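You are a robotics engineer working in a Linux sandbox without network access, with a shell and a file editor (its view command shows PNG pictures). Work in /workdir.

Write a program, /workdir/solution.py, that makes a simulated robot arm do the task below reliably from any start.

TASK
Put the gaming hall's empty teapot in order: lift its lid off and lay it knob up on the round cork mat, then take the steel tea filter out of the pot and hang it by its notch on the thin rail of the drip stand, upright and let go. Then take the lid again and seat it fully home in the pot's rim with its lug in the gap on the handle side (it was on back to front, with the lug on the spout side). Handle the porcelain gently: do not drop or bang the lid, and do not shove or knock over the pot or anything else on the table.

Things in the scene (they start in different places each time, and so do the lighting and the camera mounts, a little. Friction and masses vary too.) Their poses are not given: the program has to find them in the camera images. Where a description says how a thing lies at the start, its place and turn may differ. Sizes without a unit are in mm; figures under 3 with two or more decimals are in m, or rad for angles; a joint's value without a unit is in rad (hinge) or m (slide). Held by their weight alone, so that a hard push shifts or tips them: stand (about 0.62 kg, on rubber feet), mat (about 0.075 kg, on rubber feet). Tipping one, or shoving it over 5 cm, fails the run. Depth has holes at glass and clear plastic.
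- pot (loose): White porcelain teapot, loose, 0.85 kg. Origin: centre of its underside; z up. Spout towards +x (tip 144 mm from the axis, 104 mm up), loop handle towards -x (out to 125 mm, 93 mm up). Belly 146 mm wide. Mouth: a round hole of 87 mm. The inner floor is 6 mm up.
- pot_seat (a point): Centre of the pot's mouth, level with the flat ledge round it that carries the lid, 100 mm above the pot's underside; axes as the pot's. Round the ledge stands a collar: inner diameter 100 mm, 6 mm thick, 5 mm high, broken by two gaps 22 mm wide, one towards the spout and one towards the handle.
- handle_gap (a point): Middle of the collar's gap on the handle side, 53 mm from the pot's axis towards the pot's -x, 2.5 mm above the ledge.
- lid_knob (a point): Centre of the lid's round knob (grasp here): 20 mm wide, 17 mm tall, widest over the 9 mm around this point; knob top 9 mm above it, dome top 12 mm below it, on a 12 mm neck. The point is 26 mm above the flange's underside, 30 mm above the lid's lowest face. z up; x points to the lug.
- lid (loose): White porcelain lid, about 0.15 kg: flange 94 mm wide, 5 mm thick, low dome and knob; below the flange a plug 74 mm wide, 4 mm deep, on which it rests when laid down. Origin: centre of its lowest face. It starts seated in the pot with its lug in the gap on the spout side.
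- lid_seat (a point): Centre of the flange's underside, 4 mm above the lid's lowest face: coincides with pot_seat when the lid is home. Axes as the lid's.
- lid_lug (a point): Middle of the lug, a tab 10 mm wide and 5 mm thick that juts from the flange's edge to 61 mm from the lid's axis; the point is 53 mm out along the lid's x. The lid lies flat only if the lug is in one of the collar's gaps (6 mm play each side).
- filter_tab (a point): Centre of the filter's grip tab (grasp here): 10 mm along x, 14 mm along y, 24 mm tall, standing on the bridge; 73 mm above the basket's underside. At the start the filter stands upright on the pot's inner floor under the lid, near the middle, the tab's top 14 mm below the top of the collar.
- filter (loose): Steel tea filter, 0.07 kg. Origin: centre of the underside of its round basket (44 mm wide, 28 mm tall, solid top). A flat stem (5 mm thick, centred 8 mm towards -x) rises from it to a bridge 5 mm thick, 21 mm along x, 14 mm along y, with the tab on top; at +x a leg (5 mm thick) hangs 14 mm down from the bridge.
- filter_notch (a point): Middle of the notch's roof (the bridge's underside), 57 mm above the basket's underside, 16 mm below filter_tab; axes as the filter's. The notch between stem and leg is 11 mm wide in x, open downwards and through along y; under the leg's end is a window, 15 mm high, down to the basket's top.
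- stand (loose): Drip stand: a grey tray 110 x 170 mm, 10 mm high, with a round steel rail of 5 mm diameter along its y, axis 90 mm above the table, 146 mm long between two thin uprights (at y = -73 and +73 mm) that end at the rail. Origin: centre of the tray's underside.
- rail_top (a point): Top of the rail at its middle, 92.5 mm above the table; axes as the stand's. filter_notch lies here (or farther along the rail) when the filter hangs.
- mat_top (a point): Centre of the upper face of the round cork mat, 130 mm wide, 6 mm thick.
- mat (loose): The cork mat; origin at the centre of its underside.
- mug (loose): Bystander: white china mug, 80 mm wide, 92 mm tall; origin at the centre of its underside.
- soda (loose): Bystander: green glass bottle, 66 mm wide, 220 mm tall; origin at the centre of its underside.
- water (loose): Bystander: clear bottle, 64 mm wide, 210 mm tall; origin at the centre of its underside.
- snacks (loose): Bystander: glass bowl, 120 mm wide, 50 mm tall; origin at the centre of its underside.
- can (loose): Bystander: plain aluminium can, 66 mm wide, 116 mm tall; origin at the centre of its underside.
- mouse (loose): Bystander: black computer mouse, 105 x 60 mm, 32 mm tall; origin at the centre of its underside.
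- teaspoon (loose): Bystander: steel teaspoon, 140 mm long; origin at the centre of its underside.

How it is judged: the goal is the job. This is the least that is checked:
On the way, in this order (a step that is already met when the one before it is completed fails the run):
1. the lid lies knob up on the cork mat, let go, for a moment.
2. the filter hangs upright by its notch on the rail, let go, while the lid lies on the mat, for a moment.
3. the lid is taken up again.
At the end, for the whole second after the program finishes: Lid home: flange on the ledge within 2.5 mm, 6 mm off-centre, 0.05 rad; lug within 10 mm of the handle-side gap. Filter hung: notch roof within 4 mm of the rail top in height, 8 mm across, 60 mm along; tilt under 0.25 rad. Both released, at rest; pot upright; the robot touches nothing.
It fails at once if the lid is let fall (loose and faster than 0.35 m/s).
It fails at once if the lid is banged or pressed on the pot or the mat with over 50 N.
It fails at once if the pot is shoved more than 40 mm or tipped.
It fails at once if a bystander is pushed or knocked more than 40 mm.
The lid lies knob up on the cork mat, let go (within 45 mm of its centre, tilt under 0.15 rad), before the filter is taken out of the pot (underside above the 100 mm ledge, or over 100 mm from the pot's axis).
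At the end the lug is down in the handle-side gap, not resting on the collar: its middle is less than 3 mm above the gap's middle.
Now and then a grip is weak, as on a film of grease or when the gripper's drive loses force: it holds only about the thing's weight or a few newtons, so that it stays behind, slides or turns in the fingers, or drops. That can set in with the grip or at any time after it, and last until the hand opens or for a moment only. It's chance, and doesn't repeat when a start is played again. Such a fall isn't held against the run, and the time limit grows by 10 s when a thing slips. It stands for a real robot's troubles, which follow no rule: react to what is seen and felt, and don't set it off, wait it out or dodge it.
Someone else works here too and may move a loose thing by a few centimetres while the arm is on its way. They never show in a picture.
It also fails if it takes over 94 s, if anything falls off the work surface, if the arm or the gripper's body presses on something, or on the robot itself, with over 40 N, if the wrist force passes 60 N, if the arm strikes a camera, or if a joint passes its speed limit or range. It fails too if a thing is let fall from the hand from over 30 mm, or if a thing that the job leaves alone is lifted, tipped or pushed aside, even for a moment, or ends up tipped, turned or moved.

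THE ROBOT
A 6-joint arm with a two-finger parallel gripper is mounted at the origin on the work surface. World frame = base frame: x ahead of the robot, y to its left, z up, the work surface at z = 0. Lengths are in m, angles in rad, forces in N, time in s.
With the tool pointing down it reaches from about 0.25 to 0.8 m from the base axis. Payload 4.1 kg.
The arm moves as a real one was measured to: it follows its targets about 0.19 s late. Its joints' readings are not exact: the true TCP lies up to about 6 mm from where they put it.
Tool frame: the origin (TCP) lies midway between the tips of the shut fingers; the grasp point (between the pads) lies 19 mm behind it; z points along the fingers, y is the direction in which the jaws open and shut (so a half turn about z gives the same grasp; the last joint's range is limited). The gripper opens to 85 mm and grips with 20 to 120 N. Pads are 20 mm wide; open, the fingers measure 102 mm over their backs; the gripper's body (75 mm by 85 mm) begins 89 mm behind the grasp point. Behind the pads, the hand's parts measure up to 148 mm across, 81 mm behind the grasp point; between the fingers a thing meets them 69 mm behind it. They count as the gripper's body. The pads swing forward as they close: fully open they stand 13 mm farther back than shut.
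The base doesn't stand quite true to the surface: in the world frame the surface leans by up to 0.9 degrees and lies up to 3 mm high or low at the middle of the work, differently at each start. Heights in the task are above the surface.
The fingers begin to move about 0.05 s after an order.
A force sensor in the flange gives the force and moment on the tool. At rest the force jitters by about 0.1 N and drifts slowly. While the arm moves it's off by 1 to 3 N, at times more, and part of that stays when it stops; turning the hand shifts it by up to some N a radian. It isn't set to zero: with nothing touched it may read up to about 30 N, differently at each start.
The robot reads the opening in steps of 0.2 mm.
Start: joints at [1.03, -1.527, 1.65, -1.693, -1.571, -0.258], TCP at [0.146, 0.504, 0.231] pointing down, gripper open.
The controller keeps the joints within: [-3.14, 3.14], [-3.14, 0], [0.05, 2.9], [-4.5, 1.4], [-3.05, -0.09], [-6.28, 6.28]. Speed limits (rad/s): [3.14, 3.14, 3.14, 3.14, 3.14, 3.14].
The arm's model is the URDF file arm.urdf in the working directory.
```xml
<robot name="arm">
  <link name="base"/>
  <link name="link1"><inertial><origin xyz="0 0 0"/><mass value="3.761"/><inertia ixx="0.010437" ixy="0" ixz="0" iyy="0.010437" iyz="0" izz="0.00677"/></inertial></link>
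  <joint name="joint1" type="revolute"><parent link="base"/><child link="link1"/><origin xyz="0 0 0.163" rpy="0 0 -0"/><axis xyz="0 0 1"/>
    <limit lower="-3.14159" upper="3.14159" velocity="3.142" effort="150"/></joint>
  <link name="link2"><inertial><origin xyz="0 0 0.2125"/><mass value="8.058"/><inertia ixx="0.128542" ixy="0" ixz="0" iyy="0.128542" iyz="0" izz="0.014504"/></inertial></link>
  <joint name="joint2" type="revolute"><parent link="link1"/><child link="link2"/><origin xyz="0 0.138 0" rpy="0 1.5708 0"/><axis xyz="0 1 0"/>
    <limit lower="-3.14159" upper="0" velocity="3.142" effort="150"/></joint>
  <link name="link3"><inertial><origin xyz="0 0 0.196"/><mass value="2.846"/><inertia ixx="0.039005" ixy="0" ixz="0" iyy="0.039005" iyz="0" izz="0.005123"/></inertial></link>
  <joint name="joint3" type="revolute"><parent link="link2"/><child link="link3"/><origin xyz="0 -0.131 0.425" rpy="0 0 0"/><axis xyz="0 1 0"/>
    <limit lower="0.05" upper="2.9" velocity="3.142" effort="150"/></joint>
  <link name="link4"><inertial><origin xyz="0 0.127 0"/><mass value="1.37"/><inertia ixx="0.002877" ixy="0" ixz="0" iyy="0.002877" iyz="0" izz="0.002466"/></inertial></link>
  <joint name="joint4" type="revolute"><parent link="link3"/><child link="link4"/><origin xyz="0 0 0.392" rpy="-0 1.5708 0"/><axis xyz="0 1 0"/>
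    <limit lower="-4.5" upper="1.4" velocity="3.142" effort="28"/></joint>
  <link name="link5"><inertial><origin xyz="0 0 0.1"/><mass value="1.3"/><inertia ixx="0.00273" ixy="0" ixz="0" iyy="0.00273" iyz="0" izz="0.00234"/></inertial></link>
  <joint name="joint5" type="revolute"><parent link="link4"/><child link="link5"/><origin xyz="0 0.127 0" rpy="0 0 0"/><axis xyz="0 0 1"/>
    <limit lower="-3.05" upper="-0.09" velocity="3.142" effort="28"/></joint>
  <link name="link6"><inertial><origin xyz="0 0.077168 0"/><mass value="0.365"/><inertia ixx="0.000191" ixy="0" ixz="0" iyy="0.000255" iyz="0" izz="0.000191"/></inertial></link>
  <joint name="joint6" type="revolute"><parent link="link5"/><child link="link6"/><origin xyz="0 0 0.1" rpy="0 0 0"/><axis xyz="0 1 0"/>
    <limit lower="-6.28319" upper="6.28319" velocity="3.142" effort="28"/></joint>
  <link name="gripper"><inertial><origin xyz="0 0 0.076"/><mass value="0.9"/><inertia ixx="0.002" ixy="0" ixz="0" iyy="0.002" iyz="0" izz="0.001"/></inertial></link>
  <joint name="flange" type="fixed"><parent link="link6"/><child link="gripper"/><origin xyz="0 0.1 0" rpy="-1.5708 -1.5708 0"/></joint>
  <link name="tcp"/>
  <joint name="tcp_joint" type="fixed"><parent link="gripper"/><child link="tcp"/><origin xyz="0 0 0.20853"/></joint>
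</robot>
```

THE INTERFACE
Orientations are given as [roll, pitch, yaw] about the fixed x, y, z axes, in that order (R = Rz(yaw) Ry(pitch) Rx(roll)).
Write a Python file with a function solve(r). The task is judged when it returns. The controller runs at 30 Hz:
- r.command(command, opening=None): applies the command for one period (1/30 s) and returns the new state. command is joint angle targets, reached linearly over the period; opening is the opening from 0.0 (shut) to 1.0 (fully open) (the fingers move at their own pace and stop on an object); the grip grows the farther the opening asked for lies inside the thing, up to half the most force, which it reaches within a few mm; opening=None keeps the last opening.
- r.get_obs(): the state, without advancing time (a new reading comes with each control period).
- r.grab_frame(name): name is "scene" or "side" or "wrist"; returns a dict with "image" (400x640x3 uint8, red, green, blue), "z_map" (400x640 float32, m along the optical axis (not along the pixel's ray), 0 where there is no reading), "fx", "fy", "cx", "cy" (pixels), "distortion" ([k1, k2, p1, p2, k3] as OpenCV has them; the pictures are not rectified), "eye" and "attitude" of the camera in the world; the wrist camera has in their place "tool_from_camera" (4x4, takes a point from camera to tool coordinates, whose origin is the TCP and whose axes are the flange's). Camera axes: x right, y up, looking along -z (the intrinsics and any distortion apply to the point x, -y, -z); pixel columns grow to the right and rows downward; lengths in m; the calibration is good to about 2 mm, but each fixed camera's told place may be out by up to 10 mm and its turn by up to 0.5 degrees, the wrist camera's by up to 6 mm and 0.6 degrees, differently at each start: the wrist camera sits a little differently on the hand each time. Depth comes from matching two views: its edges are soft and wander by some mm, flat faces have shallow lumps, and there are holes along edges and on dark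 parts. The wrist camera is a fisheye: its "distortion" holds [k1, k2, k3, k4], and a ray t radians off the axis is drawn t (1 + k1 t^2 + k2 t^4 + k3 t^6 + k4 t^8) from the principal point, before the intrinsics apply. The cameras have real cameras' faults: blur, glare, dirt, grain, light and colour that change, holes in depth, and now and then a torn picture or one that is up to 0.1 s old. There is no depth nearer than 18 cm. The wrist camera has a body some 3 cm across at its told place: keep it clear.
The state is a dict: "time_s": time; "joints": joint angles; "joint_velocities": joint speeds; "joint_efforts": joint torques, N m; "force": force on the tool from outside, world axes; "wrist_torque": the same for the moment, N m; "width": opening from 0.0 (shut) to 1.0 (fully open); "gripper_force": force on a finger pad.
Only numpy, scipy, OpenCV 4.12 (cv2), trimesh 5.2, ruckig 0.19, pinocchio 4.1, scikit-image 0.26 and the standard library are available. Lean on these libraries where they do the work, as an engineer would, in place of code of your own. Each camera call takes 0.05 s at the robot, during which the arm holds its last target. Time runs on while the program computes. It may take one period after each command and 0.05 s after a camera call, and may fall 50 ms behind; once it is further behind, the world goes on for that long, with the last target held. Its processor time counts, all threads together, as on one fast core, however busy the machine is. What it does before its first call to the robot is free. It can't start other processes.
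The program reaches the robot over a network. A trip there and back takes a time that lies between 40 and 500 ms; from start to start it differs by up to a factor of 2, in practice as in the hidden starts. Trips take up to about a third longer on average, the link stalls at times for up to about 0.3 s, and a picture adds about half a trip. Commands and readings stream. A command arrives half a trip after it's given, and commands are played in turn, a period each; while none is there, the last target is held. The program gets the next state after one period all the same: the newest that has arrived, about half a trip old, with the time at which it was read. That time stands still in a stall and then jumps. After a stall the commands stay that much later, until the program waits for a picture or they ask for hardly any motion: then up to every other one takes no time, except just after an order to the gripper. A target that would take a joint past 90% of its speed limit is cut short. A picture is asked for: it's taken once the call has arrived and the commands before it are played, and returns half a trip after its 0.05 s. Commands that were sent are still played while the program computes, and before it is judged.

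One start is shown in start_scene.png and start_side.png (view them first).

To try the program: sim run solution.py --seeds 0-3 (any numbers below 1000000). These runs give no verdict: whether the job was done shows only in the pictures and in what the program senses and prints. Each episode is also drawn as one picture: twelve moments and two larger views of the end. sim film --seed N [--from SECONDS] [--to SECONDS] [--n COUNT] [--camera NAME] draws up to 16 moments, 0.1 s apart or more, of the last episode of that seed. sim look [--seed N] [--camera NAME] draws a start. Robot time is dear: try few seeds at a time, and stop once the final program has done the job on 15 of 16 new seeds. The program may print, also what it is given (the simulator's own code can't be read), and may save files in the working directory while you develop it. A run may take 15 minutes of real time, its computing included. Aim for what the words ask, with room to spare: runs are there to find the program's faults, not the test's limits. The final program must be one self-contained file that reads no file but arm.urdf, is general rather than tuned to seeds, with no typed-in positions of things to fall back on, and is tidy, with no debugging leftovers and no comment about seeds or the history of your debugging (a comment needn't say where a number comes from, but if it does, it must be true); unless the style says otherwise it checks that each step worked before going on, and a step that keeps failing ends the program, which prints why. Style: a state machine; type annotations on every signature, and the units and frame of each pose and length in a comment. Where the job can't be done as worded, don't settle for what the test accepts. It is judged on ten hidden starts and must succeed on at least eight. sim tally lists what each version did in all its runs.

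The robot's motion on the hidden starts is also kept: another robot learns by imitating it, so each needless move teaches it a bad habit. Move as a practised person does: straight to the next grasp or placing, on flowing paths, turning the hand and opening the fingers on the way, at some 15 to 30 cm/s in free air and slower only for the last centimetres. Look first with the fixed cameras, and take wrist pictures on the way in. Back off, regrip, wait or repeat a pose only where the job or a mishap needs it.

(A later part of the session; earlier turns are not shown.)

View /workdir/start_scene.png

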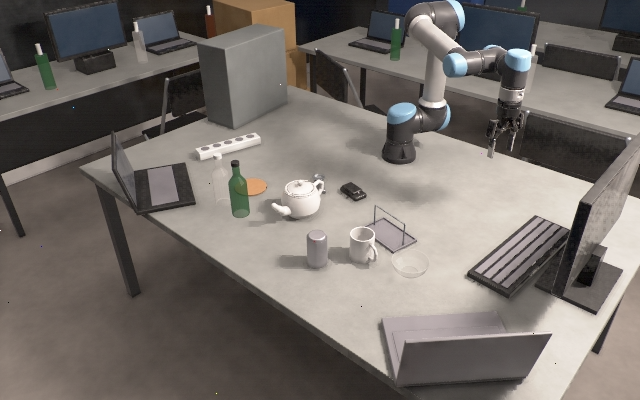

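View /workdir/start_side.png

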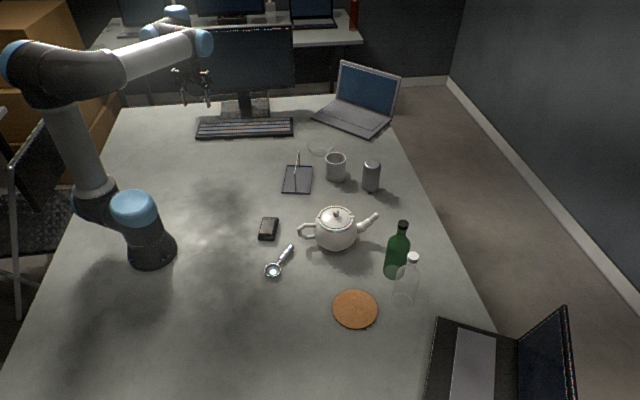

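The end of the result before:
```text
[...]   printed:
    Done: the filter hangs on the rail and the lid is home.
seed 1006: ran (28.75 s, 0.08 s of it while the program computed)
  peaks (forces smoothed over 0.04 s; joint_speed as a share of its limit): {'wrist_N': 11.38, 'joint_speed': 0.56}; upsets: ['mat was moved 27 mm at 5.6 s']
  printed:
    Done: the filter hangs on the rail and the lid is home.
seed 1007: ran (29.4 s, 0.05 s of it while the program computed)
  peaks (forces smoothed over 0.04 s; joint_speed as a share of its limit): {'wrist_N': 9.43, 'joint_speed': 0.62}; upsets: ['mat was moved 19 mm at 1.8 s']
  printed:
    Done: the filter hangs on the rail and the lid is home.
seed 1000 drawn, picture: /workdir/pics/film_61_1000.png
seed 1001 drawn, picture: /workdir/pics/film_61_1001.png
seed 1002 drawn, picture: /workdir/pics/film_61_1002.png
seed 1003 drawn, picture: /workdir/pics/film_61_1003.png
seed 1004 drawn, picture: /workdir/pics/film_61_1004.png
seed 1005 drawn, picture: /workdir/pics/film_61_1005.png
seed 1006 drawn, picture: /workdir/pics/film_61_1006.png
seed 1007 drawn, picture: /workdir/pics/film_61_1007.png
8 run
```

```bash
cd /workdir; cat > ends.py <<'E'
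import sys,cv2,numpy as np
ims=[]
for f in sys.argv[1:]:
    im=cv2.imread(f)[675:];im=np.hstack([im[:,100:500],im[60:390,740:1100].repeat(1,0).copy() if 0 else cv2.resize(im[90:390,740:1100],(540,im.shape[0]))]);cv2.putText(im,f[-8:-4],(5,40),0,1,(0,0,255),2);ims.append(im)
cv2.imwrite('m.png',np.vstack([np.hstack(ims[i:i+2]) for i in range(0,len(ims),2)]))
E
python ends.py pics/film_61_*
```

View /workdir/m.png

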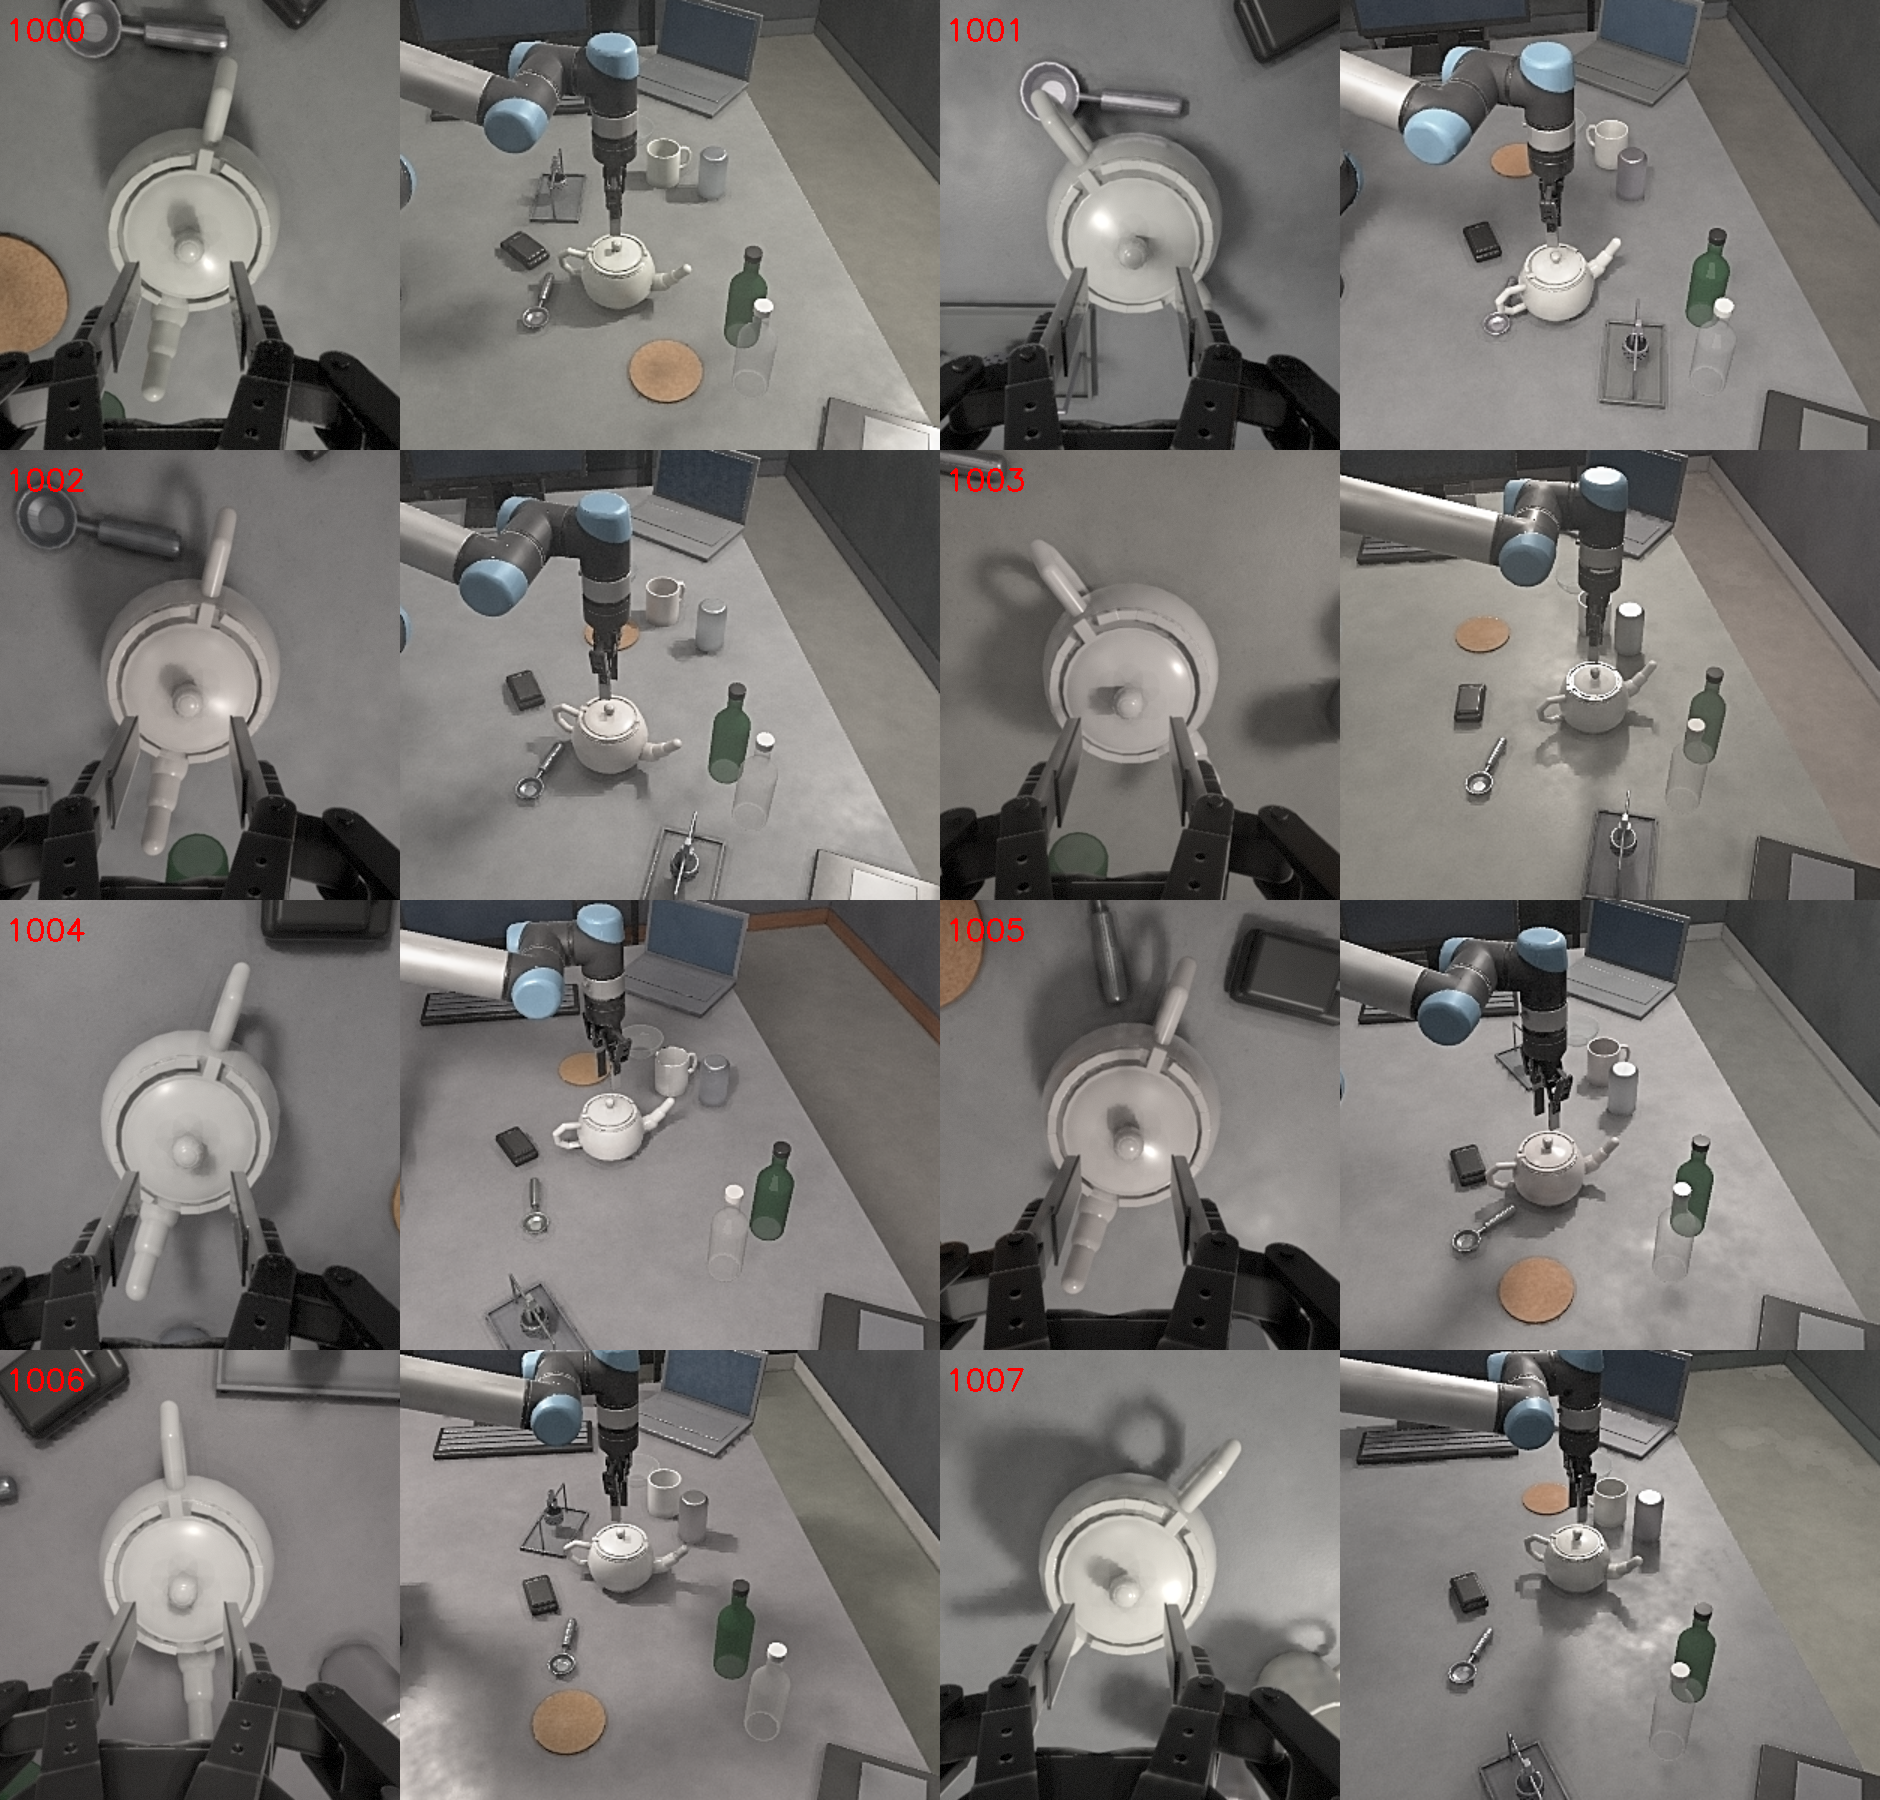

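```bash
cd /workdir; sim film --seed 1005 --from 22 --to 28.6 --n 2 --camera scene; sim run solution.py --seeds 1008-1015 > o.txt; cat o.txt; python ends.py $(grep -o '/workdir/pics/.*png' o.txt)
```

View /workdir/m.png

```text
picture: /workdir/pics/part_0_1005.png
seed 1008: ran (27.44 s, 0.05 s of it while the program computed)
  peaks (forces smoothed over 0.04 s; joint_speed as a share of its limit): {'wrist_N': 10.92, 'joint_speed': 0.68}; upsets: ['mat was moved 19 mm at 1.4 s']
  printed:
    Done: the filter hangs on the rail and the lid is home.
seed 1009: ran (32.07 s, 0.08 s of it while the program computed)
  peaks (forces smoothed over 0.04 s; joint_speed as a share of its limit): {'wrist_N': 11.07, 'joint_speed': 0.7}; upsets: ['mat was moved 32 mm at 2.0 s']
  printed:
    12.4 s, HANG_FILTER: it slipped from the fingers
    Done: the filter hangs on the rail and the lid is home.
seed 1010: ran (30.79 s, 0.09 s of it while the program computed)
  peaks (forces smoothed over 0.04 s; joint_speed as a share of its limit): {'wrist_N': 12.19, 'joint_speed': 0.56}
  printed:
    7.6 s, LAY_LID: the grip faltered after the last look
    Done: the filter hangs on the rail and the lid is home.
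seed 1011: ran (33.17 s, 0.07 s of it while the program computed)
  peaks (forces smoothed over 0.04 s; joint_speed as a share of its limit): {'wrist_N': 11.75, 'joint_speed': 0.57}; upsets: ['mat was moved 32 mm at 6.0 s']
  printed:
    13.3 s, HANG_FILTER: it slipped from the fingers
    28.1 s, SEAT_LID: the grip faltered after the last look
    Done: the filter hangs on the rail and the lid is home.
seed 1012: ran (30.34 s, 0.05 s of it while the program computed)
  peaks (forces smoothed over 0.04 s; joint_speed as a share of its limit): {'wrist_N': 12.16, 'joint_speed': 0.52}
  printed:
    Done: the filter hangs on the rail and the lid is home.
seed 1013: ran (29.09 s, 0.06 s of it while the program computed)
  peaks (forces smoothed over 0.04 s; joint_speed as a share of its limit): {'wrist_N': 8.09, 'joint_speed': 0.62}; upsets: ['mat was moved 30 mm at 5.8 s']
  printed:
    Done: the filter hangs on the rail and the lid is home.
seed 1014: ran (30.48 s, 0.07 s of it while the program computed)
  peaks (forces smoothed over 0.04 s; joint_speed as a share of its limit): {'wrist_N': 9.93, 'joint_speed': 0.52}
  printed:
    Done: the filter hangs on the rail and the lid is home.
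seed 1015: ran (28.52 s, 0.09 s of it while the program computed)
  peaks (forces smoothed over 0.04 s; joint_speed as a share of its limit): {'wrist_N': 14.32, 'joint_speed': 0.71}; upsets: ['mat was moved 29 mm at 2.4 s']
  printed:
    Done: the filter hangs on the rail and the lid is home.
seed 1008 drawn, picture: /workdir/pics/film_69_1008.png
seed 1009 drawn, picture: /workdir/pics/film_69_1009.png
seed 1010 drawn, picture: /workdir/pics/film_69_1010.png
seed 1011 drawn, picture: /workdir/pics/film_69_1011.png
seed 1012 drawn, picture: /workdir/pics/film_69_1012.png
seed 1013 drawn, picture: /workdir/pics/film_69_1013.png
seed 1014 drawn, picture: /workdir/pics/film_69_1014.png
seed 1015 drawn, picture: /workdir/pics/film_69_1015.png
8 run
```

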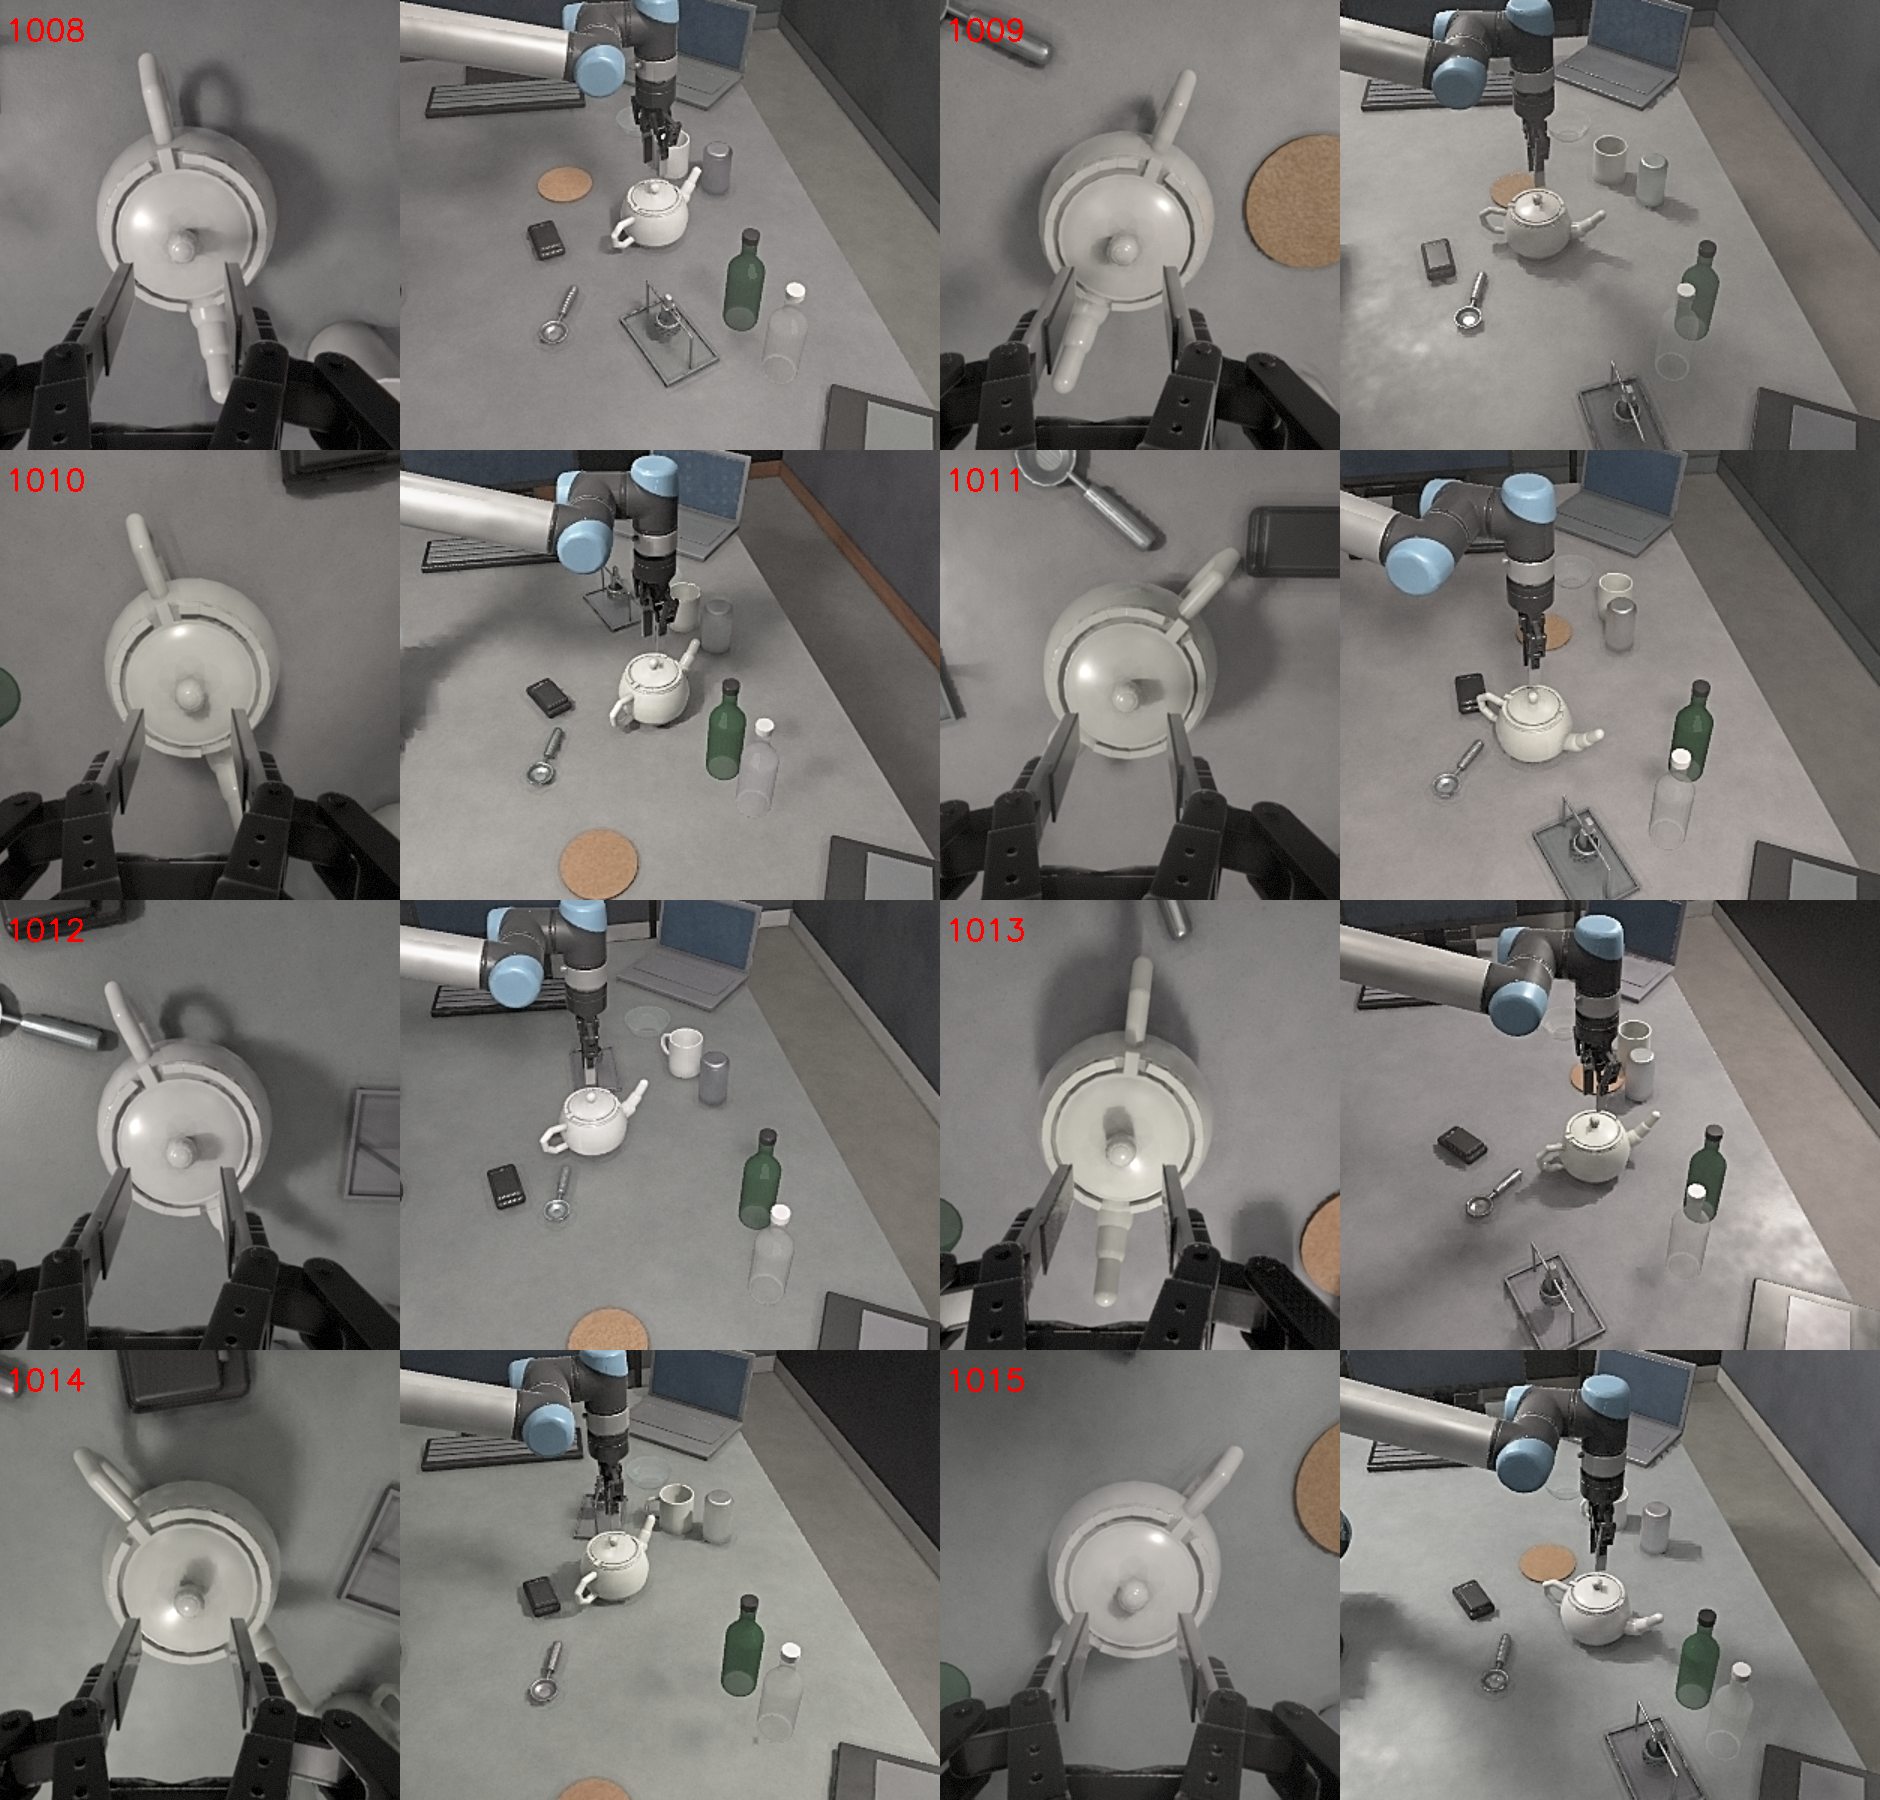

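```bash
cd /workdir; for s in 1005 1012 1014; do sim film --seed $s --from 28 --to 28.5 --n 1 --camera scene; done > o2.txt; cat o2.txt; python - <<'E'
import cv2,re,numpy as np
ims=[cv2.imread(f) for f in re.findall(r'/workdir/pics/\S+png',open('o2.txt').read())];print([i.shape for i in ims])
cv2.imwrite('m.png',np.vstack([cv2.resize(i,(1200,int(1200*i.shape[0]/i.shape[1])),interpolation=cv2.INTER_CUBIC) for i in ims]))
E
sim tally | tail -25; grep -n -i "seed\|debug" solution.py
```

View /workdir/m.png

```text
picture: /workdir/pics/part_1_1005.png
picture: /workdir/pics/part_2_1012.png
picture: /workdir/pics/part_3_1014.png
[(450, 1200, 3), (450, 1200, 3), (450, 1200, 3)]
versions 1-1: 6 runs
version 2, run.py: 3 runs, on seeds 1-2,5; peak wrist force 32 N, highest fall 0 mm, largest shift of a thing to be left alone 0 mm
version 3, run.py: 2 runs, on seeds 1-2; peak wrist force 12 N, highest fall 0 mm, largest shift of a thing to be left alone 0 mm
version 4, run.py: 4 runs, on seeds 0,3-5; peak wrist force 23 N, highest fall 0 mm, largest shift of a thing to be left alone 0 mm
version 5, run.py: 6 runs, on seeds 6-11; peak wrist force 18 N, highest fall 0 mm, largest shift of a thing to be left alone 0 mm
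version 6, runf.py: 1 runs, on seeds 7; peak wrist force 13 N, highest fall 0 mm, largest shift of a thing to be left alone 0 mm
version 7, runf.py: 1 runs, on seeds 8; peak wrist force 13 N, highest fall 88 mm, largest shift of a thing to be left alone 18 mm
version 8, runf.py: 1 runs, on seeds 9; peak wrist force 9 N, highest fall 0 mm, largest shift of a thing to be left alone 0 mm
version 9, runf.py: 2 runs, on seeds 10-11; peak wrist force 20 N, highest fall 102 mm, largest shift of a thing to be left alone 3 mm
version 10, runf.py: 1 runs, on seeds 4; peak wrist force 9 N, highest fall 82 mm, largest shift of a thing to be left alone 0 mm
version 11, grab.py: 24 runs, on seeds 100-123; peak wrist force 0 N, highest fall 0 mm, largest shift of a thing to be left alone 0 mm
version 12, run.py: 2 runs, on seeds 0,11; peak wrist force 14 N, highest fall 0 mm, largest shift of a thing to be left alone 0 mm
version 13, solution.py as it stands: 16 runs, on seeds 1000-1015; peak wrist force 14 N, highest fall 0 mm, largest shift of a thing to be left alone 0 mm
```

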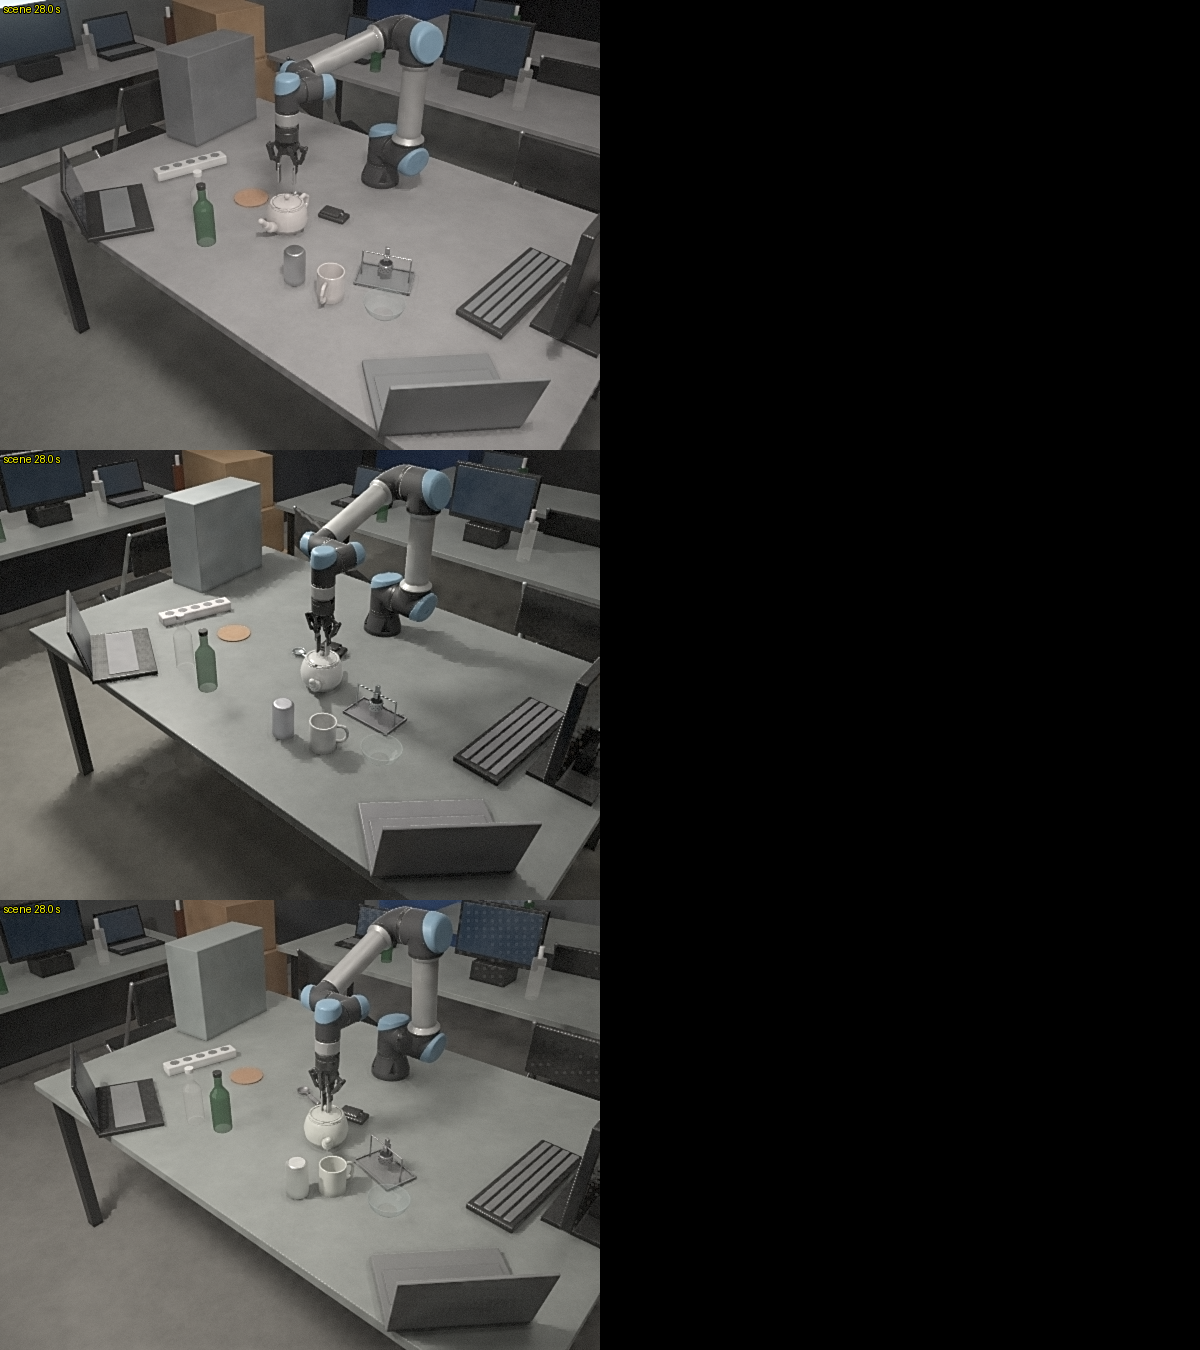

